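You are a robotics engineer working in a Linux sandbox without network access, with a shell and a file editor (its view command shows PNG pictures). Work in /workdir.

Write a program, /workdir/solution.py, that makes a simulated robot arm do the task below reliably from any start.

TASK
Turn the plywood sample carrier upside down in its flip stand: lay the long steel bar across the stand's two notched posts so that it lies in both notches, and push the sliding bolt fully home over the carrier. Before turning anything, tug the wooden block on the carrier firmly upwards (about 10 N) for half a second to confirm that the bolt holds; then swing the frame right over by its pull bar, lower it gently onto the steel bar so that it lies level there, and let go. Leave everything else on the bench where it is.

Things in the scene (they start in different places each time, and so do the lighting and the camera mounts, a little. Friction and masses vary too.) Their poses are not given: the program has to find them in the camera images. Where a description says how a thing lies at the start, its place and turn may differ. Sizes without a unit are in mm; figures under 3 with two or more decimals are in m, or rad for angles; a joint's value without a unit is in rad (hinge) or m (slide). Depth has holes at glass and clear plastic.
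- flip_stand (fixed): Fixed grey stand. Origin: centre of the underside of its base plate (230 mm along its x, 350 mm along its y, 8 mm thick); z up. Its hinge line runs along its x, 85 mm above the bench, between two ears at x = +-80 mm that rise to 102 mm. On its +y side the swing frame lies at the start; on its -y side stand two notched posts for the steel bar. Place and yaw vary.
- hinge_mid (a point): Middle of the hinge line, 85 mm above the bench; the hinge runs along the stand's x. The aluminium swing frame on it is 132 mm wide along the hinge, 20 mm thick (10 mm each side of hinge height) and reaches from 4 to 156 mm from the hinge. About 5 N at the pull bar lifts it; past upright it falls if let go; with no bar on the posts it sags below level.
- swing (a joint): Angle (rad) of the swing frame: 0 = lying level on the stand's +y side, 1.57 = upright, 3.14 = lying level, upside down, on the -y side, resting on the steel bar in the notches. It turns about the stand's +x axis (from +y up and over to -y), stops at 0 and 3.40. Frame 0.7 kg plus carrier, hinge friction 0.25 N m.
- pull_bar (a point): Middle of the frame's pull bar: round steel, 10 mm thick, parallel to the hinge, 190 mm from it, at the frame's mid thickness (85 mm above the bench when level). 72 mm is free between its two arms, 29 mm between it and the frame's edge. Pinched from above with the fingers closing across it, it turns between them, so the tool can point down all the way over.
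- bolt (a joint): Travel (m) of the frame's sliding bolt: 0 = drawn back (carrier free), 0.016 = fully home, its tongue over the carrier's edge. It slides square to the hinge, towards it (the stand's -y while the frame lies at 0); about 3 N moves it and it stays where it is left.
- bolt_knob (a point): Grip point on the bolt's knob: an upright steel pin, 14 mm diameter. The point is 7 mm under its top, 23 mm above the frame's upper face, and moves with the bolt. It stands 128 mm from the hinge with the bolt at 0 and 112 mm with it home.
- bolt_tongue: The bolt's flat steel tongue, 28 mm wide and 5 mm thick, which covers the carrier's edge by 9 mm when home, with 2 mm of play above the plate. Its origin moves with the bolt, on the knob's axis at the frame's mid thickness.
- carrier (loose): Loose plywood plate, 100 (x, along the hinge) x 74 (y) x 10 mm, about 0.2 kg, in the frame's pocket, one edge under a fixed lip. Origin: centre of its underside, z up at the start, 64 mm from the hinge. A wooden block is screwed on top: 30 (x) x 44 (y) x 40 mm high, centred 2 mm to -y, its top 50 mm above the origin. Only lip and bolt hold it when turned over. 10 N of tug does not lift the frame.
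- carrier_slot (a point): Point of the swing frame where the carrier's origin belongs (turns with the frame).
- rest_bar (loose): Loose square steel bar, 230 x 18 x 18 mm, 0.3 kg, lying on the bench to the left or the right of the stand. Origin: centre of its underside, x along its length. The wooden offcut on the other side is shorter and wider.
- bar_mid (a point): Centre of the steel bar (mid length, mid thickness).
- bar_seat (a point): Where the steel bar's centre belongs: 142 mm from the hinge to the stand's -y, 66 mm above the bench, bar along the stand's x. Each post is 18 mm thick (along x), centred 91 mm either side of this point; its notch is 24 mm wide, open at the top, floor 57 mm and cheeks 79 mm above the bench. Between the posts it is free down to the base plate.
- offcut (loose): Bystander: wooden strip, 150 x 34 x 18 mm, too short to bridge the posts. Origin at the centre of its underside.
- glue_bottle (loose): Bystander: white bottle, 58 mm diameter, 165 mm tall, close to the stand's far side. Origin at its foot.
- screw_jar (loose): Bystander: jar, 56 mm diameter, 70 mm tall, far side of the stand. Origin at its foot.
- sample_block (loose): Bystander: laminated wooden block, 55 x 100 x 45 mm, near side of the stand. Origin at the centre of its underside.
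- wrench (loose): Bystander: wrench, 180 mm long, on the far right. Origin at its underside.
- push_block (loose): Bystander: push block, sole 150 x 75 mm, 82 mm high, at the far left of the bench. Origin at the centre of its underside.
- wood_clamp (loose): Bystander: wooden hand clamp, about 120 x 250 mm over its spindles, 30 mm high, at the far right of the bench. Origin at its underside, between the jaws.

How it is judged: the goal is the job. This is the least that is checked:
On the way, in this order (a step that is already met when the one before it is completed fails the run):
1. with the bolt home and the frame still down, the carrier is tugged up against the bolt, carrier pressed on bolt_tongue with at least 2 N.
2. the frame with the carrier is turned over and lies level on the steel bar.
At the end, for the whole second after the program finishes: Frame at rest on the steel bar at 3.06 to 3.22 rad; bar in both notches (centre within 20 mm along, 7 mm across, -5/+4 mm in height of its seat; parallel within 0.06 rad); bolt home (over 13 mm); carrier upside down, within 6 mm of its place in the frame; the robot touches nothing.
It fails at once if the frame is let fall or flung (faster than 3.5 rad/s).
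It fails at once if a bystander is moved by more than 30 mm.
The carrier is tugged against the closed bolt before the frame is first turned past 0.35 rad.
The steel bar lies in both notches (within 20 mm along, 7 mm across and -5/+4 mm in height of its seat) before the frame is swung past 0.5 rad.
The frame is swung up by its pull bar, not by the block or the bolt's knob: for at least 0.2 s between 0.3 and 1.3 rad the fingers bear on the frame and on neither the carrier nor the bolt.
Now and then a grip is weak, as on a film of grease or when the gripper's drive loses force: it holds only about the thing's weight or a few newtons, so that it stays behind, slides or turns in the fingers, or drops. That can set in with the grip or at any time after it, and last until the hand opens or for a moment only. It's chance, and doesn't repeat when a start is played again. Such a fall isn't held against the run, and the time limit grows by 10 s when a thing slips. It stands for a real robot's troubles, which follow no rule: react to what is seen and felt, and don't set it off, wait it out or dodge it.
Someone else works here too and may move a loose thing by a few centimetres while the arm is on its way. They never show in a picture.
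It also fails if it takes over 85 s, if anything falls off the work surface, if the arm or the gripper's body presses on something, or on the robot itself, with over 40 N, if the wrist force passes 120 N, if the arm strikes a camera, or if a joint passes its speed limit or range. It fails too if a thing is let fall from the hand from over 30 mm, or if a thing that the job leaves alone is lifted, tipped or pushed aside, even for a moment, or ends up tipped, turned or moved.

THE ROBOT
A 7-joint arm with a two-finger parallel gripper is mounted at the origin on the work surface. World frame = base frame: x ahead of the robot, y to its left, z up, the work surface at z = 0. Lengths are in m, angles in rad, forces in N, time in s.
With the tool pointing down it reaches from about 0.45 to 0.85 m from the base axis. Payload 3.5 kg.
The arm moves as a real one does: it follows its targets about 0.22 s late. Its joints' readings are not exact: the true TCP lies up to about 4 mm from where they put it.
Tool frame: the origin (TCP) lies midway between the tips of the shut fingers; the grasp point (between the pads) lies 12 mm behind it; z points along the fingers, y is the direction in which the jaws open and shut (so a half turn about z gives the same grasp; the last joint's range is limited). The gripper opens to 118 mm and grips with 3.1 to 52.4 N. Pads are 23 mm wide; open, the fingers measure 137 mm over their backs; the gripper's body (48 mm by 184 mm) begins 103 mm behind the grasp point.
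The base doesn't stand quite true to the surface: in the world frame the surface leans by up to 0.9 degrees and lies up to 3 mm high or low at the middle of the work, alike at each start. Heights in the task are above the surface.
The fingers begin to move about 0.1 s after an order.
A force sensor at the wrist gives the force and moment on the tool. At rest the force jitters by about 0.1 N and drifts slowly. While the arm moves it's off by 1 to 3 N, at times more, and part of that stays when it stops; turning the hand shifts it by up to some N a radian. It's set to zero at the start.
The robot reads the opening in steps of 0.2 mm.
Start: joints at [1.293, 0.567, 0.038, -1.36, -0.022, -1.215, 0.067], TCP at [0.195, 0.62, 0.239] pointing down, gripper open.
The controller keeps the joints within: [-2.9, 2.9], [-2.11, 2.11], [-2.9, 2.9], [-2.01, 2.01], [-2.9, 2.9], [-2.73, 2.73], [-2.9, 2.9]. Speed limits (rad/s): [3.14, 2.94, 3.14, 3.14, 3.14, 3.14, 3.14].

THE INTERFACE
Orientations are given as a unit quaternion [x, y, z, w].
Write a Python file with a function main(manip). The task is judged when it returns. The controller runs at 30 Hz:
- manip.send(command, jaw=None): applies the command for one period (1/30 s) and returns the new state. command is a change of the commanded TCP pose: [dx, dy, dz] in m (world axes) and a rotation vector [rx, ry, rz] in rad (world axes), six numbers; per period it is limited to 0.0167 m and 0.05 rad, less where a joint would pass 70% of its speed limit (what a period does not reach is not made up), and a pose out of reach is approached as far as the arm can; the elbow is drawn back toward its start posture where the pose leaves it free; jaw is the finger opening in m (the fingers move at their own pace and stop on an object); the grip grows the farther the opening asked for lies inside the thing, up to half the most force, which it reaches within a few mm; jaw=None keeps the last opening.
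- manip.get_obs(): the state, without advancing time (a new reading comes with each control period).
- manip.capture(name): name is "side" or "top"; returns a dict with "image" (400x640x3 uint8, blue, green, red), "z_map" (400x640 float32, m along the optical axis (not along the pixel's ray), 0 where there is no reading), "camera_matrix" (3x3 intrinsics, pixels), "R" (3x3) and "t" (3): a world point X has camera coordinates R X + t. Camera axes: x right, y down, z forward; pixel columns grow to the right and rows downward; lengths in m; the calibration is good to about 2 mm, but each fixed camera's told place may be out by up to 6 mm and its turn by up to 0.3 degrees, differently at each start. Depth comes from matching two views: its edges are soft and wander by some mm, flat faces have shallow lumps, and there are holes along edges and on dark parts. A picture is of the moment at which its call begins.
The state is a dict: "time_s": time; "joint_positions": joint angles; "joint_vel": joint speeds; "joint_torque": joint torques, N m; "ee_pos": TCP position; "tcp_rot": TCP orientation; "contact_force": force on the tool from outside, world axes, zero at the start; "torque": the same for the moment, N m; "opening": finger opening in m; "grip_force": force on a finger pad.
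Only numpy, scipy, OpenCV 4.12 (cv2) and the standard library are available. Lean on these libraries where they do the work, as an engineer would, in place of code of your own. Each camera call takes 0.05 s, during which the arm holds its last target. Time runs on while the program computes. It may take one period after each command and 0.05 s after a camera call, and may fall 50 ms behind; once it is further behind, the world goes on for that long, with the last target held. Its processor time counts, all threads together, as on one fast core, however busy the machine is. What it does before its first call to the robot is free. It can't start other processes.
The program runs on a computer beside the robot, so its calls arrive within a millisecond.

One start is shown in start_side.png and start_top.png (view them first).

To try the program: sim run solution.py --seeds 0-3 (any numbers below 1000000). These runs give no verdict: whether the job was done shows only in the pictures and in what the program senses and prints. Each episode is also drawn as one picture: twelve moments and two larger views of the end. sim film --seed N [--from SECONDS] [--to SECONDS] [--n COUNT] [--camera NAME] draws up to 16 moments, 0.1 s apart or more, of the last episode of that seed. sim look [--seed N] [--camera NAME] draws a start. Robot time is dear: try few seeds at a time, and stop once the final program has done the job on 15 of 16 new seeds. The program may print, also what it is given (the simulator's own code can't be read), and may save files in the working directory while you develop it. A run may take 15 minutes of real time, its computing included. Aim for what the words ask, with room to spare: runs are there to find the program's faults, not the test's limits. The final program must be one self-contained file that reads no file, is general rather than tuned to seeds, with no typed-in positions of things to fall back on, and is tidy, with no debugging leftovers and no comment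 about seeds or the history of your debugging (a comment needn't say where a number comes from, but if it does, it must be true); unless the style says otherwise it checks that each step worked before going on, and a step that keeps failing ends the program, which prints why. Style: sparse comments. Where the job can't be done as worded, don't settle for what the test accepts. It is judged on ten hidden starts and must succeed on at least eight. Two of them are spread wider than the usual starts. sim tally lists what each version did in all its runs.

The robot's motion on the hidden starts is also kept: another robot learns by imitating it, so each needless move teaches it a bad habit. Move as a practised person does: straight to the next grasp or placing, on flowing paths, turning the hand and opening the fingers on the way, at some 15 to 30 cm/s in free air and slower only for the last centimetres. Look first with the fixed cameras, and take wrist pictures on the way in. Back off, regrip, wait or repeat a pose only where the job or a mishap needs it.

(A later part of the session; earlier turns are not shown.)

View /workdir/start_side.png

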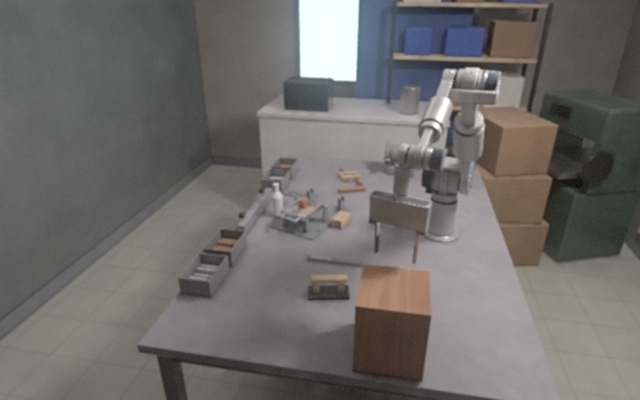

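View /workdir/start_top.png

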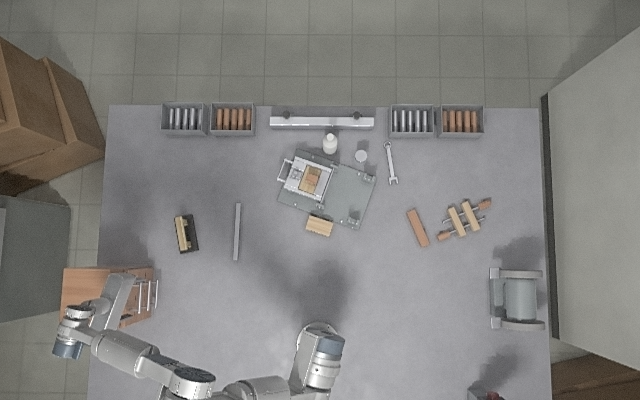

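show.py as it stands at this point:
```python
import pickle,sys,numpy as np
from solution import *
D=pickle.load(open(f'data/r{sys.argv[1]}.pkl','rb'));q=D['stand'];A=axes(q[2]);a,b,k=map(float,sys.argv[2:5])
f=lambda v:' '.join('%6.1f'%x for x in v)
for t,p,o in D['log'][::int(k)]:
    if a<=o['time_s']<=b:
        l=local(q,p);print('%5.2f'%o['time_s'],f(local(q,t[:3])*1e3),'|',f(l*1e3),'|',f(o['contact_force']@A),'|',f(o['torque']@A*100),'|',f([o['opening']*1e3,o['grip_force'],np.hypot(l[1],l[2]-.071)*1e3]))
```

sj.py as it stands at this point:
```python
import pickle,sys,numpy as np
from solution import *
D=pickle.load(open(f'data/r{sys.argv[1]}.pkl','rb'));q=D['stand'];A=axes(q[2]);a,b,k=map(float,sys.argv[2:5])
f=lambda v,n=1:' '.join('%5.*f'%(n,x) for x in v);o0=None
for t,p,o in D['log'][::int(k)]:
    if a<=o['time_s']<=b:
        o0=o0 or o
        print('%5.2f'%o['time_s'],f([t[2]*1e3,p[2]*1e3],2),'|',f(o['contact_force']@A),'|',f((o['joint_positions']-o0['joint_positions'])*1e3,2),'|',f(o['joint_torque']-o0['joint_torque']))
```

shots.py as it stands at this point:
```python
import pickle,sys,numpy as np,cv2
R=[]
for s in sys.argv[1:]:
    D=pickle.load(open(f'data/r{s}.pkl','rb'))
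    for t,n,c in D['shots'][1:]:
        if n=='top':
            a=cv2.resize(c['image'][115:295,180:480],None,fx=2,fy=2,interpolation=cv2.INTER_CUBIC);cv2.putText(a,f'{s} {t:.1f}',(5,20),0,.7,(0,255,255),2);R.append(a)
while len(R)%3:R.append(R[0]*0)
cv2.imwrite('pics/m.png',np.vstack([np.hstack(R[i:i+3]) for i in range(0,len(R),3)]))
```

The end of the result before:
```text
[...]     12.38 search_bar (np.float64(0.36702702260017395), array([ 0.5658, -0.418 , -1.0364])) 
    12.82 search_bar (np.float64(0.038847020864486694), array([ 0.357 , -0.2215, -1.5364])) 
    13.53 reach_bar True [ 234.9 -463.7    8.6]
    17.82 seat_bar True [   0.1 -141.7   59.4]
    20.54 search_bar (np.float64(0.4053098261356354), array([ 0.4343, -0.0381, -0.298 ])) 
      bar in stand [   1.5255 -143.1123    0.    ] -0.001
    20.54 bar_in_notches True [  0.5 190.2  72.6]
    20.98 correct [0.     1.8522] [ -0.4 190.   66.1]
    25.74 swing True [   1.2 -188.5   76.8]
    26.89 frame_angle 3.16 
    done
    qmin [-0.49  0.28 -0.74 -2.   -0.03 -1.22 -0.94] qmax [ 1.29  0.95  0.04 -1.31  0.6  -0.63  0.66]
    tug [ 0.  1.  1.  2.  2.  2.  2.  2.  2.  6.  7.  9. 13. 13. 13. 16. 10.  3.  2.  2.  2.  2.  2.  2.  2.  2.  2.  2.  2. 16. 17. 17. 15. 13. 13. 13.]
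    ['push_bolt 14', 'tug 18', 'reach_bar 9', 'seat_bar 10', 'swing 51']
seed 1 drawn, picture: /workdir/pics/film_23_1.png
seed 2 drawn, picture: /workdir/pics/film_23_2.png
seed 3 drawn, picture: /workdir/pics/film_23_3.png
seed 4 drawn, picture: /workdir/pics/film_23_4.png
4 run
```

```bash
cd /workdir; python3 show.py 4 15 26 4; echo; python3 show.py 1 13.6 14.3 1; echo; python3 show.py 1 20.9 24.5 4;echo; python3 sj.py 2 7 10.4 2;  python3 shots.py 2 3
```

View /workdir/pics/m.png

```bash
cd /workdir; cat > kin.py <<'E'
import pickle,numpy as np,itertools
from scipy.spatial.transform import Rotation as R
np.set_printoptions(precision=4,suppress=True)
O=[l[2] for s in range(5) for l in pickle.load(open(f'data/r{s}.pkl','rb'))['log'][::5]]
Q=np.array([o['joint_positions'] for o in O]);P=np.array([o['ee_pos'] for o in O]);T=R.from_quat([o['tcp_rot'] for o in O])
best=[]
for sg in itertools.product([1,-1],repeat=6):
    ax=np.eye(3)[[2,1,2,1,2,1,2]]*np.r_[1,sg][:,None];r=R.identity(len(Q));Rs=[]
    for i in range(7):r=r*R.from_rotvec(Q[:,i:i+1]*ax[i]);Rs.append(r)
    e=r.inv()*T;best.append(((e.mean().inv()*e).magnitude().mean(),sg,Rs,e.mean()))
e,sg,Rs,E=min(best,key=lambda b:b[0]);print(e,sg,E.as_rotvec())
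A=np.concatenate([Rs[i].as_matrix() for i in(0,2,4,6)],2).reshape(-1,12)
w=np.linalg.lstsq(A,P.ravel(),rcond=1e-5)[0];print(w.reshape(-1,3),(A@w-P.ravel()).std())
E
python3 kin.py
```

```text
15.12  140.8 -337.3   87.7 |  172.8 -386.1   81.9 |    1.8    8.7   -3.7 |   24.2   -3.7   -8.0 |   17.8   26.2  386.3
15.26  119.8 -308.5   92.8 |  152.2 -357.3   87.2 |    2.2    7.1   -1.6 |   23.0   -2.4   -8.1 |   17.8   26.2  357.6
15.39   98.9 -279.7   98.0 |  131.5 -328.3   92.3 |    2.6    6.6   -2.7 |   22.5   -0.1   -7.8 |   17.8   26.2  329.0
15.53   77.9 -250.9  103.1 |  110.7 -299.3   97.4 |    0.6    6.4   -2.9 |   21.9   -1.0   -6.7 |   17.8   26.2  300.5
15.66   56.9 -222.0  108.2 |   89.9 -270.3  102.4 |    0.5    6.2   -3.7 |   21.6    0.5   -7.9 |   17.8   26.2  272.2
15.79   35.9 -193.2  113.3 |   69.4 -239.9  107.4 |   -0.4    5.9   -3.1 |   15.1    2.8   -8.0 |   17.8   26.2  242.6
15.93   15.6 -165.3  117.8 |   49.1 -209.0  112.3 |    0.8    6.1   -2.9 |   23.2    0.1   -6.2 |   17.8   26.2  213.0
16.06    2.6 -147.4  115.9 |   28.3 -181.3  116.7 |   -1.7    5.3   -4.0 |   22.3    5.9   -5.4 |   17.8   26.2  187.0
16.19    0.0 -143.9  105.0 |   12.6 -158.5  119.7 |   -2.0    6.9   -2.4 |   28.4    6.6   -6.2 |   17.8   26.2  165.8
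16.32   -0.0 -143.9   94.3 |    3.8 -146.8  113.4 |   -0.9    6.5   -2.8 |   25.2    8.0   -5.2 |   17.8   26.2  152.8
16.46   -0.0 -143.9   87.7 |    0.9 -143.3  103.4 |   -0.7    6.3   -2.8 |   21.3    4.1   -6.6 |   17.8   26.2  146.9
16.59   -0.0 -143.9   82.3 |    0.3 -142.6   95.1 |    0.1    5.3   -3.3 |   20.7    4.3   -5.9 |   17.8   26.2  144.6
16.73   -0.0 -143.9   77.0 |    0.5 -143.1   87.8 |   -0.4    6.0   -3.4 |   19.5    2.8   -6.3 |   17.8   26.2  144.1
16.86   -0.0 -143.9   72.1 |    0.1 -143.4   81.0 |   -0.5    6.5   -2.8 |   18.4    3.5   -6.4 |   17.8   26.2  143.8
16.99   -0.0 -143.9   68.7 |   -0.0 -143.4   75.3 |   -0.7    6.2   -2.7 |   20.1    3.8   -6.1 |   17.8   26.2  143.5
17.12   -0.0 -143.9   66.6 |   -0.1 -143.5   70.9 |   -1.0    6.2   -2.8 |   22.0    4.7   -6.7 |   17.8   26.2  143.5
17.26   -0.0 -143.9   64.6 |   -0.0 -143.4   68.1 |   -0.3    6.1   -2.8 |   22.8    3.4   -6.8 |   17.8   26.2  143.5
17.39   -0.0 -143.9   62.6 |    0.1 -143.4   66.0 |   -0.4    6.6   -2.5 |   26.6    3.1   -8.1 |   17.8   26.2  143.5
17.52   -0.0 -143.9   60.6 |    0.1 -143.4   63.9 |   -0.7    7.1   -2.8 |   30.1    4.3  -10.6 |   17.8   26.2  143.6
17.66   -0.0 -143.9   58.6 |    0.1 -143.5   61.8 |   -0.1    7.0   -2.7 |   33.2    4.0  -11.1 |   17.8   26.2  143.8
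17.79   -0.0 -143.9   56.6 |    0.1 -143.5   59.8 |   -1.0    7.0    3.9 |   42.8   14.5  -10.5 |   17.8   26.2  144.0
17.93    0.1 -143.5   59.8 |   -0.0 -143.6   58.5 |   -0.2    8.9    3.9 |   76.4   -6.6  -12.7 |   17.8   26.2  144.1
18.06    0.1 -143.5   59.9 |    0.1 -144.5   59.1 |   -0.6    6.1    0.4 |   18.4    3.5   -6.4 |   39.3    0.0  145.0
18.19    0.1 -142.5   65.7 |    0.2 -144.4   59.3 |   -0.4    6.2    0.0 |   18.5    2.8   -5.6 |   54.9    0.0  144.9
18.32    0.1 -130.0   83.8 |   -3.1 -143.5   60.6 |   -0.7    5.7   -1.3 |   18.6    3.9   -6.2 |   55.9    0.0  143.9
18.46    0.1 -102.2  103.1 |   -2.3 -136.2   73.0 |   -1.4    5.5    0.2 |   13.2    1.6   -6.4 |   55.9    0.0  136.3
18.59    0.0  -70.8  120.8 |   -0.9 -116.0   91.0 |   -1.6    5.1   -0.9 |   15.2    1.3   -5.4 |   55.9    0.0  117.8
18.73    0.0  -39.3  138.1 |   -0.6  -87.9  108.7 |    0.2    5.8    0.1 |   19.1    2.1   -6.1 |   55.9    0.0   95.6
18.86    0.0   -6.9  153.7 |   -0.5  -57.2  125.9 |   -1.2    5.3   -0.3 |   18.6    2.4   -5.6 |   55.9    0.0   79.3
18.99    0.0   26.8  164.4 |   -0.4  -25.4  142.2 |   -0.4    6.0    1.1 |   18.8    2.9   -5.9 |   55.9    0.0   75.6
19.12    0.0   62.2  167.2 |    0.3    6.9  156.6 |   -1.1    6.5   -0.8 |   21.7    5.1   -6.0 |   48.2    0.0   85.9
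19.26    0.0   97.9  165.6 |    2.5   38.7  167.0 |   -0.7    4.8   -0.2 |   16.2    1.5   -5.4 |   31.5    0.0  103.5
19.39    0.0  132.9  158.7 |    2.4   74.4  168.4 |   -1.2    6.3    0.7 |   20.0    3.7   -5.4 |   30.1    0.0  122.6
19.52    0.0  165.8  147.5 |    2.5  109.6  164.8 |   -1.1    5.8    0.2 |   19.8    3.0   -6.3 |   29.9    0.0  144.2
19.66    0.0  185.0  131.8 |    2.6  143.3  156.3 |   -0.5    6.2    0.5 |   22.4    2.0   -5.4 |   29.9    0.0  166.8
19.79    0.0  188.1  112.5 |   -0.2  167.9  142.8 |   -1.7    6.1    0.1 |   21.3    4.0   -6.2 |   29.9    0.0  182.6
19.93   -0.0  188.1   96.0 |   -2.1  184.0  124.6 |   -0.6    6.7   -0.1 |   22.8    7.6   -5.6 |   29.9    0.0  191.6
20.06   -0.0  188.1   85.0 |    0.9  190.9  108.3 |    0.5    6.6    0.6 |   23.0    0.3   -5.6 |   29.9    0.0  194.6
20.19   -0.0  188.1   75.8 |    0.8  189.5   93.4 |   -0.4    6.1    0.3 |   17.5    3.2   -5.6 |   29.9    0.0  190.8
20.32   -0.0  188.1   69.5 |    0.8  188.7   82.3 |   -0.1    5.9   -0.1 |   19.2    1.9   -5.1 |   29.9    0.0  189.1
20.46   -0.0  188.1   68.0 |    0.5  188.4   74.1 |   -0.6    6.4    0.4 |   19.8    3.0   -5.9 |   29.9    0.0  188.4
20.64   -0.0  188.1   68.0 |    0.0  188.0   68.2 |   -0.8    6.3    0.3 |   19.8    3.5   -5.7 |   29.9    0.0  188.0
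20.77   -0.0  188.1   68.0 |   -0.3  187.4   65.6 |   -0.7    6.1   -0.2 |   19.6    2.4   -6.5 |   22.1    0.0  187.5
20.91   -0.0  188.1   68.0 |   -0.4  190.0   65.7 |    1.5    5.8   -5.0 |   -5.8  -41.6   -8.7 |    9.6   26.3  190.1
21.04   -0.0  188.5   68.8 |   -0.4  190.0   66.3 |   -0.1   11.3   -5.4 |  124.1  -14.1   -9.5 |    9.6   26.2  190.0
21.18    0.0  189.6   78.8 |   -0.4  189.9   66.9 |   -1.1    9.9   -5.8 |   92.2    8.9   -9.2 |    9.6   26.2  190.0
21.31    0.0  188.1   95.0 |   -0.4  189.8   72.2 |   -0.3   11.1   -6.9 |  128.1    9.3   -7.8 |    9.6   26.2  189.8
21.44   -0.0  184.0  116.0 |   -0.4  188.9   84.9 |    3.2   15.0   -6.8 |  212.5  -59.8   -7.9 |    9.6   26.2  189.4
21.57   -0.0  176.0  140.7 |   -0.4  186.2  103.0 |    1.1   13.4   -4.9 |  200.9  -56.1   -7.8 |    9.6   26.2  188.9
21.71   -0.0  164.6  164.8 |   -0.4  180.4  125.3 |    2.0   13.5   -4.0 |  194.3  -50.1   -8.6 |    9.6   26.2  188.4
21.84   -0.0  150.1  187.1 |   -0.4  171.1  149.2 |    0.1   13.5   -4.2 |  178.5  -30.8  -10.3 |    9.6   26.2  188.1
21.98    0.0  132.7  207.2 |   -0.4  158.1  173.0 |   -3.4    5.4   -6.2 |   31.9   58.0   -5.7 |    9.6   26.2  188.1
22.11   -0.0  112.7  224.8 |   -0.4  142.0  194.5 |   -5.0    5.2   -8.9 |    9.1   90.2   -4.6 |    9.6   26.2  188.2
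22.24   -0.0   90.5  239.5 |   -0.4  123.5  213.4 |   -3.7    5.2  -11.1 |    3.5   84.5   -5.5 |    9.6   26.2  188.5
22.38   -0.0   66.5  251.1 |   -0.4  102.7  229.7 |   -1.6    3.8  -14.0 |  -24.8   57.4   -8.7 |    9.6   26.2  189.0
22.51    0.0   41.2  259.2 |   -0.4   80.1  242.9 |    0.0    2.2  -19.6 |  -59.8    5.5  -12.9 |    9.6   26.2  189.6
22.64   -0.0   15.0  263.7 |   -0.4   56.4  252.8 |    0.8    2.9  -23.4 |  -45.7  -11.0  -15.2 |    9.6   26.2  190.3
22.77   -0.0  -11.6  264.3 |   -0.3   30.5  259.6 |   -1.3    4.8  -25.0 |   -6.1   11.7  -13.2 |    9.6   26.2  191.1
22.91   -0.0  -37.9  260.2 |   -0.4    3.7  262.9 |    6.0    6.8  -30.0 |   52.0 -108.1  -14.3 |    9.6   26.2  191.9
23.04    0.0  -63.4  252.5 |   -0.3  -21.3  262.2 |    1.8   10.5  -17.5 |  110.3  -41.2  -13.7 |    9.6   26.2  192.4
23.18   -0.0  -87.6  241.4 |   -0.2  -46.9  258.1 |   -1.7    9.4   -4.8 |   97.9   34.3  -12.8 |    9.6   26.2  192.9
23.31    0.0 -110.0  227.1 |   -0.1  -73.2  249.9 |   -4.2    7.0    2.0 |   50.6   88.8  -13.5 |    9.6   26.2  193.3
23.44   -0.0 -130.3  209.8 |    0.0  -97.4  238.5 |   -3.6    8.7   -4.0 |   91.3   82.2  -15.2 |    9.6   26.2  193.7
23.57   -0.0 -148.0  190.0 |    0.1 -118.3  224.5 |   -4.1    6.9   -1.9 |   57.5   92.5  -16.1 |    9.6   26.2  193.8
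23.71    0.0 -163.1  168.1 |    0.3 -138.3  206.4 |   -4.1    4.5    0.1 |   23.0   90.8  -18.3 |    9.6   26.2  193.6
23.84    0.0 -174.1  146.7 |    0.4 -154.6  185.7 |   -3.6    4.1    1.2 |   -9.9   83.9  -20.7 |    9.6   26.2  192.5
23.98    0.0 -180.7  129.5 |    0.5 -167.2  164.3 |   -3.0    3.1   -0.7 |   -8.5   61.6  -20.5 |    9.6   26.2  191.5
24.11    0.0 -184.5  116.2 |    0.7 -176.3  144.6 |   -1.8   11.6   -3.9 |  146.9   43.9   -9.0 |    9.6   26.2  191.1
24.24   -0.0 -186.7  106.0 |    0.7 -181.7  128.7 |   -1.5   13.2   -4.3 |  180.7   28.7   -7.7 |    9.6   26.2  190.6
24.38    0.0 -188.0   98.4 |    0.8 -184.7  116.6 |   -1.3   13.6   -3.4 |  200.2   23.4   -9.7 |    9.6   26.2  190.2
24.51   -0.0 -188.8   92.6 |    0.9 -186.3  107.4 |   -1.7   14.5   -3.6 |  211.7   20.3   -8.4 |    9.6   26.2  189.9
24.64    0.0 -189.2   88.2 |    1.0 -187.3  100.4 |   -1.5   14.6   -2.9 |  215.7   19.6   -8.7 |    9.6   26.2  189.6
24.77   -0.0 -189.5   85.0 |    1.0 -187.8   95.1 |   -1.0   14.9   -2.4 |  220.3   20.4   -9.1 |    9.6   26.2  189.3
24.91    0.0 -189.7   82.3 |    1.0 -188.2   91.1 |   -1.5   14.4   -2.8 |  221.7   20.4   -8.8 |    9.6   26.2  189.2
25.04    0.0 -189.8   80.2 |    1.1 -188.3   88.1 |   -1.3   14.2   -2.5 |  221.4   21.2   -9.4 |    9.6   26.2  189.1
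25.18   -0.0 -189.9   78.0 |    1.1 -188.4   85.6 |   -1.2   14.7   -2.2 |  221.0   21.3   -9.2 |    9.6   26.2  189.0
25.31    0.0 -189.9   75.9 |    1.1 -188.5   83.4 |   -1.6   14.5   -2.1 |  217.3   21.3   -9.4 |    9.6   26.2  188.9
25.44    0.0 -190.0   73.8 |    1.1 -188.5   81.2 |   -1.5   14.5   -2.1 |  217.1   21.4   -9.6 |    9.6   26.2  188.8
25.57    0.0 -190.0   71.6 |    1.2 -188.5   79.1 |   -1.2   14.2   -2.0 |  217.6   20.0   -8.9 |    9.6   26.2  188.7
25.71   -0.0 -190.0   69.5 |    1.1 -188.5   77.0 |   -3.8   16.5   16.4 |  258.7   79.0   -9.2 |    9.6   26.2  188.6
25.84    1.1 -188.5   77.0 |    1.2 -188.5   77.0 |   -3.1   18.8    5.5 |  305.4   59.8   -5.0 |    9.6   26.2  188.6
25.98    1.1 -188.5   77.1 |    1.4 -191.4   78.5 |   -0.7    6.1    0.4 |   18.9    3.0   -6.1 |   26.7    0.0  191.5

13.62 -175.9  337.8    5.0 | -175.9  338.3    5.7 |   -1.3   -1.0    0.2 |   -0.8    1.6    0.7 |   48.1    0.0  344.6
13.66 -175.9  337.8    5.0 | -175.9  338.3    5.6 |   -1.3   -1.1    0.2 |   -0.4    0.8   -0.7 |   45.0    0.0  344.5
13.69 -175.9  337.8    5.0 | -175.8  338.2    5.6 |   -1.4   -1.1    0.1 |    0.0    2.0    0.6 |   42.1    0.0  344.5
13.72 -175.9  337.8    5.0 | -175.7  338.2    5.5 |   -1.5   -1.0    0.1 |   -1.0    2.0    0.8 |   39.0    0.0  344.5
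13.76 -175.9  337.8    5.0 | -175.7  338.2    5.4 |   -1.5   -1.0    0.3 |    0.6    1.4    0.7 |   36.1    0.0  344.5
13.79 -175.9  337.8    5.0 | -175.7  338.1    5.4 |   -1.4   -0.9   -0.0 |   -0.3    1.1    0.7 |   33.0    0.0  344.4
13.82 -175.9  337.8    5.0 | -175.7  338.1    5.3 |   -1.4   -1.0   -0.1 |   -1.1    1.5    1.0 |   30.1    0.0  344.4
13.86 -175.9  337.8    5.0 | -175.7  338.1    5.3 |   -1.4   -0.9   -0.1 |    0.3    1.3    0.6 |   27.0    0.0  344.4
13.89 -175.9  337.8    5.0 | -175.7  338.1    5.3 |   -1.4   -1.0   -0.1 |   -0.3    2.3    1.6 |   24.1    0.0  344.4
13.93 -175.9  337.8    5.0 | -175.6  338.1    5.2 |   -1.1   -0.5    0.0 |    6.1  -11.3   -0.4 |   19.8    0.3  344.4
13.96 -175.9  337.8    5.0 | -175.6  338.1    5.2 |   -2.2   -0.7    1.8 |    4.5   13.8    0.3 |   17.8   26.2  344.4
13.99 -175.9  337.8    5.0 | -175.6  338.1    5.2 |   -1.4   -1.0    2.2 |   -1.5    3.9   -0.7 |   17.8   26.2  344.4
14.03 -175.9  337.8    5.0 | -175.6  338.1    5.2 |   -1.4   -1.1    2.0 |   -0.6    3.8    0.8 |   17.8   26.2  344.4
14.06 -175.9  337.8    5.1 | -175.6  338.1    5.2 |   -1.6   -0.9    1.9 |   -0.7    5.3    0.8 |   17.8   26.2  344.4
14.09 -175.9  337.8    5.5 | -175.6  338.1    5.2 |   -1.7   -1.0    2.1 |    0.0    4.3    0.6 |   17.8   26.2  344.4
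14.12 -175.9  337.8    6.4 | -175.6  338.1    5.2 |   -1.6   -0.9    2.0 |    0.5    5.4    0.2 |   17.8   26.2  344.4
14.16 -175.9  337.8    8.4 | -175.6  338.1    5.2 |   -1.7   -0.9    2.0 |    1.3    5.4    0.7 |   17.8   26.2  344.4
14.19 -175.9  337.8   11.5 | -175.6  338.1    5.2 |   -1.7   -0.9    2.1 |    0.7    5.7   -0.2 |   17.8   26.2  344.4
14.22 -175.9  337.8   16.0 | -175.6  338.1    5.2 |   -1.6   -0.9    1.9 |    0.4    6.1    0.7 |   17.8   26.2  344.4
14.26 -175.9  337.8   21.9 | -175.6  338.1    5.2 |   -1.6   -1.1    2.0 |    1.0    4.4    0.7 |   17.8   26.2  344.4
14.29 -175.8  337.6   28.8 | -175.6  338.1    5.3 |   -0.6   -0.3   -2.6 |    5.0  -10.9    1.7 |   17.8   26.2  344.4

21.01   -0.0  189.6   68.0 |    0.2  189.8   68.3 |   -8.1   -0.9    0.1 |    0.4    4.5   -6.0 |   16.1    0.0  189.8
21.14   -0.0  189.6   68.0 |    0.2  190.0   68.0 |  -14.3   -1.5   13.5 |   -5.2  130.5  -15.9 |    9.6   26.2  190.0
21.27    0.0  189.8   72.8 |    0.2  189.9   67.8 |  -20.2   -1.4   31.0 |   -9.9  249.6  -15.8 |    9.6   26.2  190.0
21.41   -0.0  189.0   86.9 |    0.1  189.9   68.2 |   -9.3   -1.9   -6.4 |  -11.5   31.2  -15.7 |    9.6   26.2  190.0
21.54    0.0  186.3  105.5 |    0.0  189.8   75.1 |    0.8    4.0   -7.5 |  116.7 -180.7  -14.4 |    9.6   26.2  189.8
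21.68    0.0  180.2  129.1 |   -0.0  188.6   91.5 |    0.2    4.9   -5.3 |  141.2 -161.5  -17.7 |    9.6   26.2  189.7
21.81    0.0  170.3  153.7 |   -0.1  185.0  111.9 |   -0.9    6.4   -4.0 |  166.0 -145.0  -16.1 |    9.6   26.2  189.5
21.94    0.0  157.3  176.9 |   -0.2  178.2  135.4 |   -1.6    7.8   -4.4 |  195.8 -117.6  -14.5 |    9.6   26.2  189.5
22.07   -0.0  141.2  198.1 |   -0.2  168.0  159.0 |   -2.3    9.3   -1.8 |  225.2  -95.5  -14.2 |    9.6   26.2  189.6
22.21    0.0  122.3  216.9 |   -0.3  154.7  181.2 |   -3.6   10.3    0.3 |  248.0  -74.2  -15.6 |    9.6   26.2  190.0
22.34    0.0  101.1  233.0 |   -0.4  138.7  201.5 |   -5.7   10.3    3.9 |  263.7  -51.1  -17.0 |    9.6   26.2  190.4
22.48    0.0   77.9  246.1 |   -0.5  120.5  219.2 |   -5.8   11.4    7.1 |  280.2  -25.9  -17.7 |    9.6   26.2  191.0
22.61   -0.0   53.2  255.8 |   -0.6  100.3  234.2 |   -7.7   12.1   12.2 |  298.2   13.0  -20.9 |    9.6   26.2  191.6
22.74   -0.0   27.3  262.1 |   -0.6   77.7  246.3 |  -10.2   11.0   18.1 |  293.3   60.6  -24.1 |    9.6   26.2  191.8
22.88    0.0    0.8  264.6 |   -0.7   51.1  255.2 |  -12.3    8.9   21.8 |  219.1   95.9  -23.5 |    9.6   26.2  191.1
23.01   -0.0  -25.7  262.6 |   -0.8   22.9  260.0 |  -12.2    4.8   22.3 |  126.6  104.4  -24.0 |    9.6   26.2  190.4
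23.14   -0.0  -51.6  256.6 |   -0.8   -5.4  260.8 |  -13.7    1.2    1.2 |   71.1  123.2  -24.0 |    9.6   26.2  189.8
23.27   -0.0  -76.5  247.0 |   -0.9  -31.6  258.9 |   -9.8    2.7   -9.2 |   82.7   39.4  -24.4 |    9.6   26.2  190.5
23.41    0.0  -99.8  234.1 |   -0.9  -58.3  252.9 |  -12.2    0.7   -0.3 |   53.1   90.5  -22.7 |    9.6   26.2  191.0
23.54    0.0 -121.1  218.2 |   -0.8  -83.5  242.7 |  -12.5   -0.5    0.9 |   22.7  103.9  -25.9 |    9.6   26.2  190.9
23.68    0.0 -140.1  199.5 |   -0.8 -106.4  228.6 |  -11.8   -1.0    0.2 |   30.7   89.6  -24.5 |    9.6   26.2  190.2
23.81    0.0 -156.4  178.5 |   -0.8 -127.5  211.3 |  -11.9   -1.4   -1.2 |   42.0   99.3  -21.5 |    9.6   26.2  189.6
23.94    0.0 -169.6  156.3 |   -0.7 -147.1  190.7 |   -9.7    2.6   -3.6 |   88.7   53.4  -11.5 |    9.6   26.2  189.6
24.07    0.0 -178.1  137.0 |   -0.7 -162.5  169.3 |  -10.0    1.6   -2.9 |   75.1   45.0  -12.9 |    9.6   26.2  189.9
24.21   -0.0 -183.0  122.0 |   -0.6 -173.4  148.9 |   -9.6    1.1   -2.3 |   77.9   38.9  -12.8 |    9.6   26.2  190.0
24.34    0.0 -185.8  110.4 |   -0.6 -180.2  131.5 |   -9.2   -0.7   -2.3 |   60.9   53.2  -13.2 |    9.6   26.2  190.0
24.48    0.0 -187.5  101.7 |   -0.5 -184.1  117.8 |  -10.5    0.5   -2.6 |   52.4   68.5  -13.3 |    9.6   26.2  190.0

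 7.03 110.00 109.99 |  -0.2   0.8  -0.1 |  0.00  0.00  0.00  0.00  0.00  0.00  0.00 |   0.0   0.0   0.0   0.0   0.0   0.0   0.0
 7.10 111.11 109.98 |  -0.2   0.7  -0.0 | -0.13  0.02  0.01  0.02 -0.01  0.01  0.01 |   0.2  -0.1  -0.1   0.0   0.1   0.0  -0.0
 7.17 111.37 109.96 |  -0.1   0.6  -0.1 | -0.13  0.04 -0.01 -0.03 -0.01  0.05  0.03 |   1.6  -3.2  -0.4   0.4   0.1  -0.1   0.0
 7.23 111.26 110.12 |   0.1  -0.1  -2.2 | -0.18 -0.31  0.03 -0.02 -0.01  0.01 -0.03 |   2.6  -2.5  -0.9   1.1  -0.0  -0.6   0.2
 7.30 111.22 110.46 |   0.1   0.0  -2.2 | -0.12 -1.03  0.01 -0.01 -0.01  0.00 -0.01 |   3.4  -0.5  -1.3   1.7  -0.1  -1.0   0.3
 7.37 111.49 110.71 |  -0.2   0.1  -2.3 | -0.13 -1.58  0.00 -0.03 -0.02  0.04  0.01 |   4.1  -0.2  -1.7   2.3  -0.1  -1.3   0.4
 7.43 111.76 110.87 |   0.0  -0.2  -2.2 | -0.14 -1.83 -0.59 -0.03 -0.00  0.01 -0.04 |   5.0  -1.0  -0.1   2.9  -0.2  -1.7   0.5
 7.50 112.02 111.06 |  -0.1   0.0  -2.4 | -0.16 -2.12 -1.20 -0.02 -0.06  0.01 -0.01 |   6.0  -1.3   0.2   3.7  -0.2  -2.2   0.6
 7.57 112.29 111.18 |  -0.5   0.0  -2.4 | -0.14 -2.37 -1.38 -0.07 -0.01 -0.02 -0.04 |   7.0  -1.4  -0.0   4.7  -0.3  -2.8   0.7
 7.63 112.51 111.35 |  -0.8  -0.1  -2.9 | -0.14 -2.74 -1.34 -0.07 -0.02 -0.11  0.01 |   8.1  -1.5  -0.0   5.7  -0.4  -3.3   0.9
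 7.70 112.65 111.54 |  -0.0   0.1  -2.6 | -0.13 -3.14 -1.36 -0.02  0.00 -1.17  0.15 |   9.2  -1.1  -0.1   6.8  -0.6  -3.4   0.9
 7.77 112.88 111.75 |  -0.2   0.0  -2.6 | -0.13 -3.57 -1.33  0.01 -0.01 -2.59  0.69 |  10.4  -0.8  -0.2   7.9  -0.7  -3.3   0.9
 7.83 113.14 111.90 |   0.0  -0.3  -2.5 | -0.13 -3.90 -1.36 -0.00 -0.02 -3.74  1.02 |  11.6  -1.0  -0.3   9.2  -0.9  -3.3   0.9
 7.90 112.61 111.98 |   1.2  -0.3  -8.0 | -0.16 -4.11 -1.33 -0.06 -0.02 -4.26  1.21 |  12.9  -2.4  -0.4  10.5  -1.1  -3.7   0.9
 7.97 110.95 111.99 |   1.6  -0.3  -8.5 | -0.17 -4.11 -1.34 -0.06 -0.02 -4.24  1.36 |  14.2  -1.3  -0.7  11.6  -1.2  -3.9   0.9
 8.03 111.21 112.00 |   1.5  -0.3  -8.4 | -0.15 -4.13 -1.33 -0.03 -0.03 -4.25  1.34 |  15.7   5.7  -1.1  11.8  -0.9  -3.5   0.8
 8.10 111.48 112.01 |   1.6  -0.4  -8.4 | -0.11 -4.14 -1.33 -0.03 -0.03 -4.23  1.40 |  17.2   9.4  -1.6  12.3  -0.7  -3.2   0.6
 8.17 111.75 111.97 |   1.6  -0.4  -8.5 | -0.12 -4.10 -1.35 -0.08 -0.00 -4.25  1.33 |  18.7  11.5  -2.1  13.0  -0.5  -3.0   0.5
 8.23 112.01 112.02 |   0.9   1.1 -10.0 |  0.05 -4.16 -1.67 -0.09  0.01 -4.26  1.34 |  18.1  13.0  -1.4  13.9  -0.4  -3.0   0.4
 8.30 110.04 112.02 |   2.9  -0.2 -14.5 |  0.60 -4.06 -2.15 -0.09 -0.02 -4.20  1.41 |  18.2  14.3  -1.0  14.9  -0.3  -3.0   0.3
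 8.37 110.04 112.04 |   4.0  -1.0 -17.6 |  0.95 -4.05 -2.48 -0.11  0.02 -4.15  1.37 |  18.8  21.6  -0.9  15.2   0.0  -2.7   0.2
 8.43 110.05 112.06 |   4.9  -2.5 -19.4 |  1.26 -4.05 -2.78 -0.11  0.15 -4.10  1.29 |  19.2  28.7  -0.6  15.3   0.1  -2.1   0.0
 8.50 110.19 111.96 |   0.2  -0.5  -3.7 |  1.57 -3.80 -3.24 -0.09  1.21 -4.33  0.37 |  18.7  31.0   0.3  15.5  -0.1  -1.5   0.1
 8.57 110.46 111.78 |   0.3  -0.1  -2.6 |  2.07 -3.41 -3.32 -0.03  1.78 -4.29 -0.16 |  17.8  33.2   0.2  15.8  -0.1  -1.0   0.1
 8.63 110.72 111.47 |   0.1  -0.3  -2.6 |  2.46 -2.73 -3.37 -0.02  1.91 -4.33 -0.46 |  17.8  32.4   0.3  16.3  -0.1  -0.6   0.1
 8.70 110.99 111.14 |   0.2  -0.2  -2.5 |  2.65 -2.05 -3.36 -0.07  1.97 -4.29 -0.59 |  17.9  31.5   0.3  16.9  -0.1  -0.3   0.1
 8.77 111.26 110.98 |  -0.2  -0.4  -3.0 |  2.75 -1.60 -3.35  0.14  1.96 -4.33 -0.63 |  18.0  31.2   0.3  16.4  -0.2  -0.1   0.1
 8.83 111.52 111.18 |   0.3  -0.4  -2.3 |  2.89 -1.46 -3.37  1.18  1.97 -4.33 -0.63 |  18.0  31.4   0.3  15.3  -0.2  -0.0   0.1
 8.90 111.79 111.31 |   0.3  -0.0  -2.5 |  2.93 -1.46 -3.39  1.69  1.96 -4.31 -0.61 |  18.0  30.5   0.2  15.4  -0.3   0.0   0.1
 8.97 112.06 111.32 |   0.2  -0.1  -2.5 |  2.96 -1.45 -3.34  1.75  1.96 -4.30 -0.65 |  18.0  29.0   0.1  15.6  -0.4  -0.1   0.1
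 9.03 112.32 111.37 |   0.1  -0.1  -2.5 |  3.03 -1.43 -3.32  1.97  1.97 -4.33 -0.63 |  18.0  27.0  -0.1  15.6  -0.5  -0.2   0.2
 9.10 112.59 111.43 |   0.2  -0.1  -2.4 |  3.11 -1.46 -3.36  2.17  2.00 -4.31 -0.65 |  18.0  24.4  -0.3  15.6  -0.7  -0.4   0.2
 9.17 112.86 111.49 |   0.2  -0.3  -2.5 |  3.19 -1.47 -3.36  2.39  1.99 -4.32 -0.62 |  18.0  21.3  -0.6  15.6  -0.9  -0.7   0.3
 9.23 113.04 111.56 |   0.2  -0.2  -2.5 |  3.27 -1.48 -3.34  2.67  1.97 -4.31 -0.63 |  18.0  17.8  -0.9  15.6  -1.1  -1.1   0.3
 9.30 113.13 111.59 |   0.3  -0.3  -2.5 |  3.37 -1.46 -3.36  2.82  1.96 -4.30 -0.68 |  18.0  13.9  -1.3  15.6  -1.3  -1.5   0.4
 9.37 113.16 111.67 |   0.1  -0.1  -2.5 |  3.37 -1.48 -3.34  3.06  1.96 -4.32 -0.63 |  18.0  10.1  -1.7  15.5  -1.5  -1.9   0.5
 9.43 113.23 111.68 |  -0.1   0.3  -2.2 |  3.51 -1.44 -3.65  3.09  1.98 -4.33 -0.62 |  17.7   6.4  -0.5  15.8  -1.7  -2.3   0.6
 9.50 113.29 111.74 |  -0.4  -0.2  -2.4 |  3.55 -1.44 -4.34  3.12  1.99 -4.35 -0.62 |  18.0   2.6   0.1  16.0  -1.9  -2.7   0.6
 9.57 113.37 111.76 |  -0.6  -0.1  -2.4 |  3.59 -1.46 -4.47  3.11  1.95 -4.36 -0.60 |  17.9  -1.4  -0.0  16.1  -2.1  -3.2   0.7
 9.63 113.27 111.80 |   0.1  -0.5  -2.4 |  3.58 -1.47 -4.48  3.26  1.98 -4.64 -0.62 |  18.0  -4.9   0.1  15.9  -2.3  -3.3   0.8
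 9.70 113.45 112.02 |   2.6  -1.5 -13.0 |  3.60 -1.88 -4.48  3.38  1.98 -5.13 -0.61 |  18.1  -4.0   0.2  15.9  -2.5  -3.6   0.9
 9.77 110.05 112.04 |   3.6  -2.0 -18.7 |  3.52 -1.96 -4.44  3.33  1.99 -5.07 -0.64 |  18.2  -7.1   0.2  15.8  -2.7  -3.8   0.9
 9.83 110.05 112.04 |   3.6  -2.1 -18.7 |  3.58 -1.96 -4.44  3.32  1.99 -5.08 -0.60 |  18.4   2.1  -0.0  14.3  -2.3  -3.1   0.8
 9.90 110.05 112.04 |   3.5  -2.0 -18.7 |  3.57 -1.97 -4.42  3.32  1.96 -5.06 -0.62 |  18.6   7.5  -0.2  12.9  -1.9  -2.2   0.5
 9.97 110.05 112.05 |   3.5  -2.1 -18.7 |  3.54 -1.98 -4.44  3.33  1.96 -5.10 -0.61 |  18.7  11.6  -0.4  11.7  -1.5  -1.5   0.3
10.03 110.05 112.05 |   3.5  -2.1 -18.6 |  3.57 -1.99 -4.45  3.32  2.00 -5.09 -0.64 |  18.8  15.2  -0.5  10.6  -1.1  -0.8   0.1
10.10 110.04 112.05 |   1.9  -2.0 -17.4 |  3.58 -1.99 -4.43  3.29  1.98 -5.03 -0.75 |  19.0  18.8  -0.7   9.5  -0.8  -0.4   0.0
10.17 110.18 112.03 |   1.4  -2.0 -17.0 |  3.53 -1.95 -4.44  3.29  1.98 -4.97 -1.13 |  19.1  22.4  -0.8   8.5  -0.5   0.3  -0.0
10.23 110.16 112.03 |  -0.4  -2.0 -15.8 |  3.56 -1.98 -4.47  3.24  2.01 -4.87 -1.35 |  19.3  25.8  -1.0   7.5  -0.2   0.7  -0.1
10.30 110.17 112.04 |  -2.0  -1.7 -14.3 |  3.59 -1.99 -4.48  3.23  2.01 -4.72 -1.84 |  19.6  29.3  -1.2   6.6   0.0   1.1  -0.0
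10.37 110.17 111.95 |  -3.7  -0.3  -5.3 |  3.64 -1.79 -4.74  3.28  2.81 -4.58 -2.05 |  19.9  29.4  -0.3   5.7  -0.4   1.4  -0.0
```

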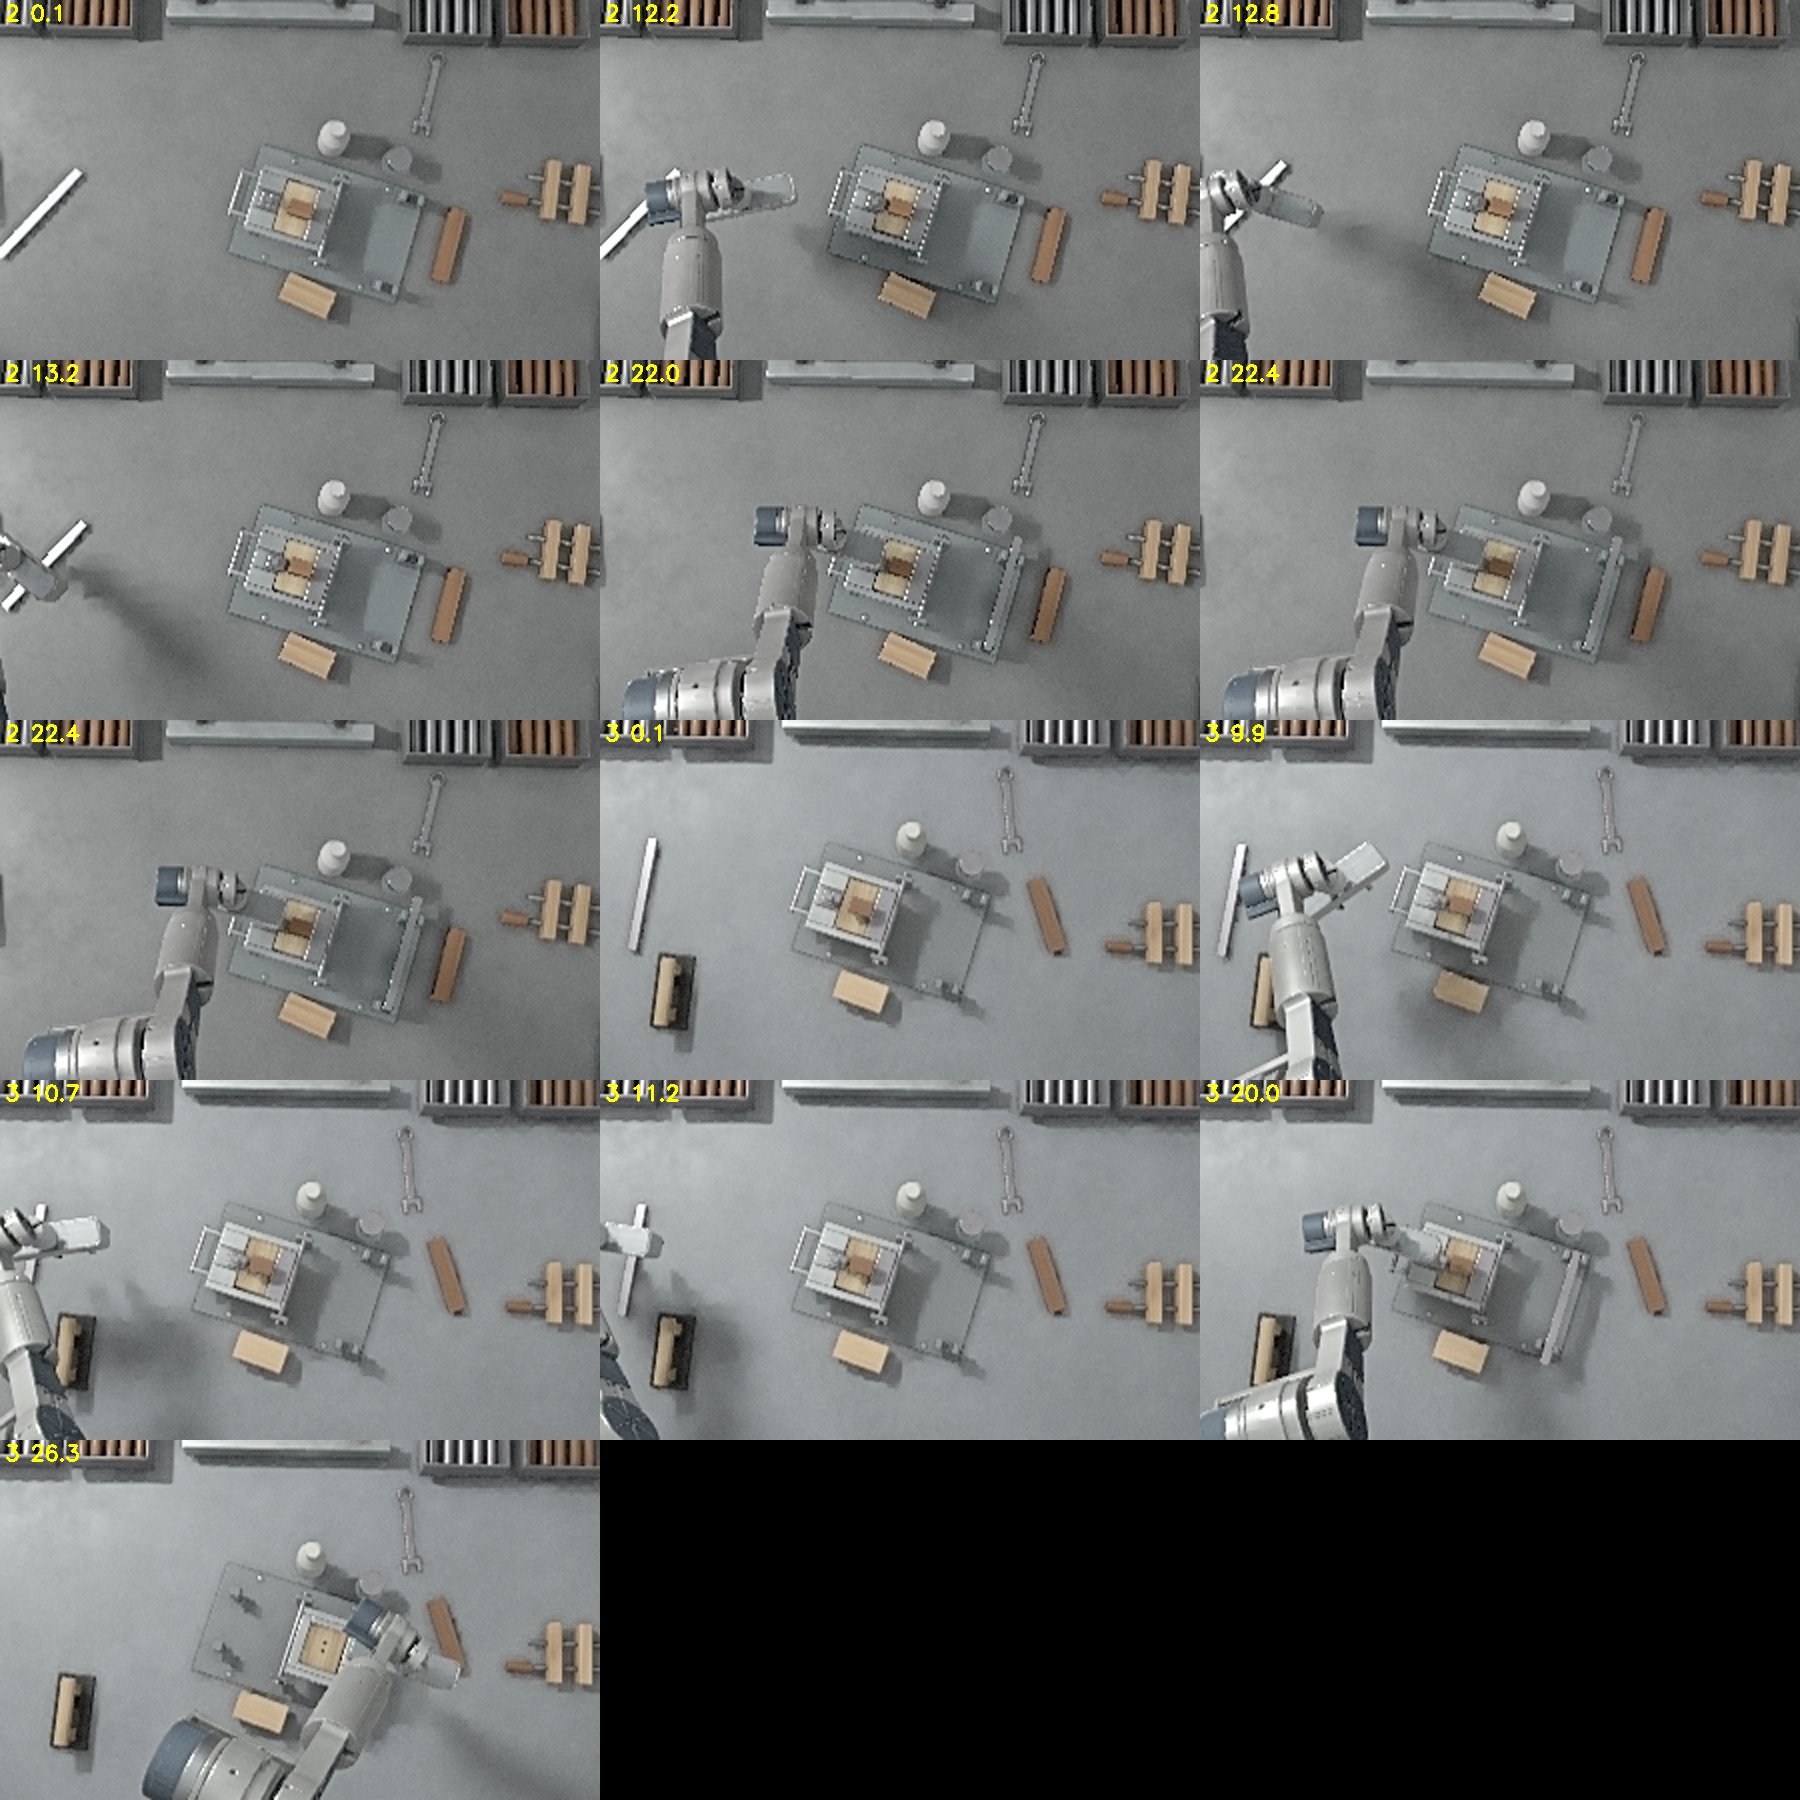

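```text
2.1668862968805467e-16 (1, 1, -1, 1, -1, 1) [ 0.     -0.      3.1416]
[[-0.      0.0827  0.283 ]
 [-0.     -0.0691  0.5143]
 [ 0.     -0.0459  0.3946]
 [-0.      0.      0.3397]] 2.8497055520391337e-16
```

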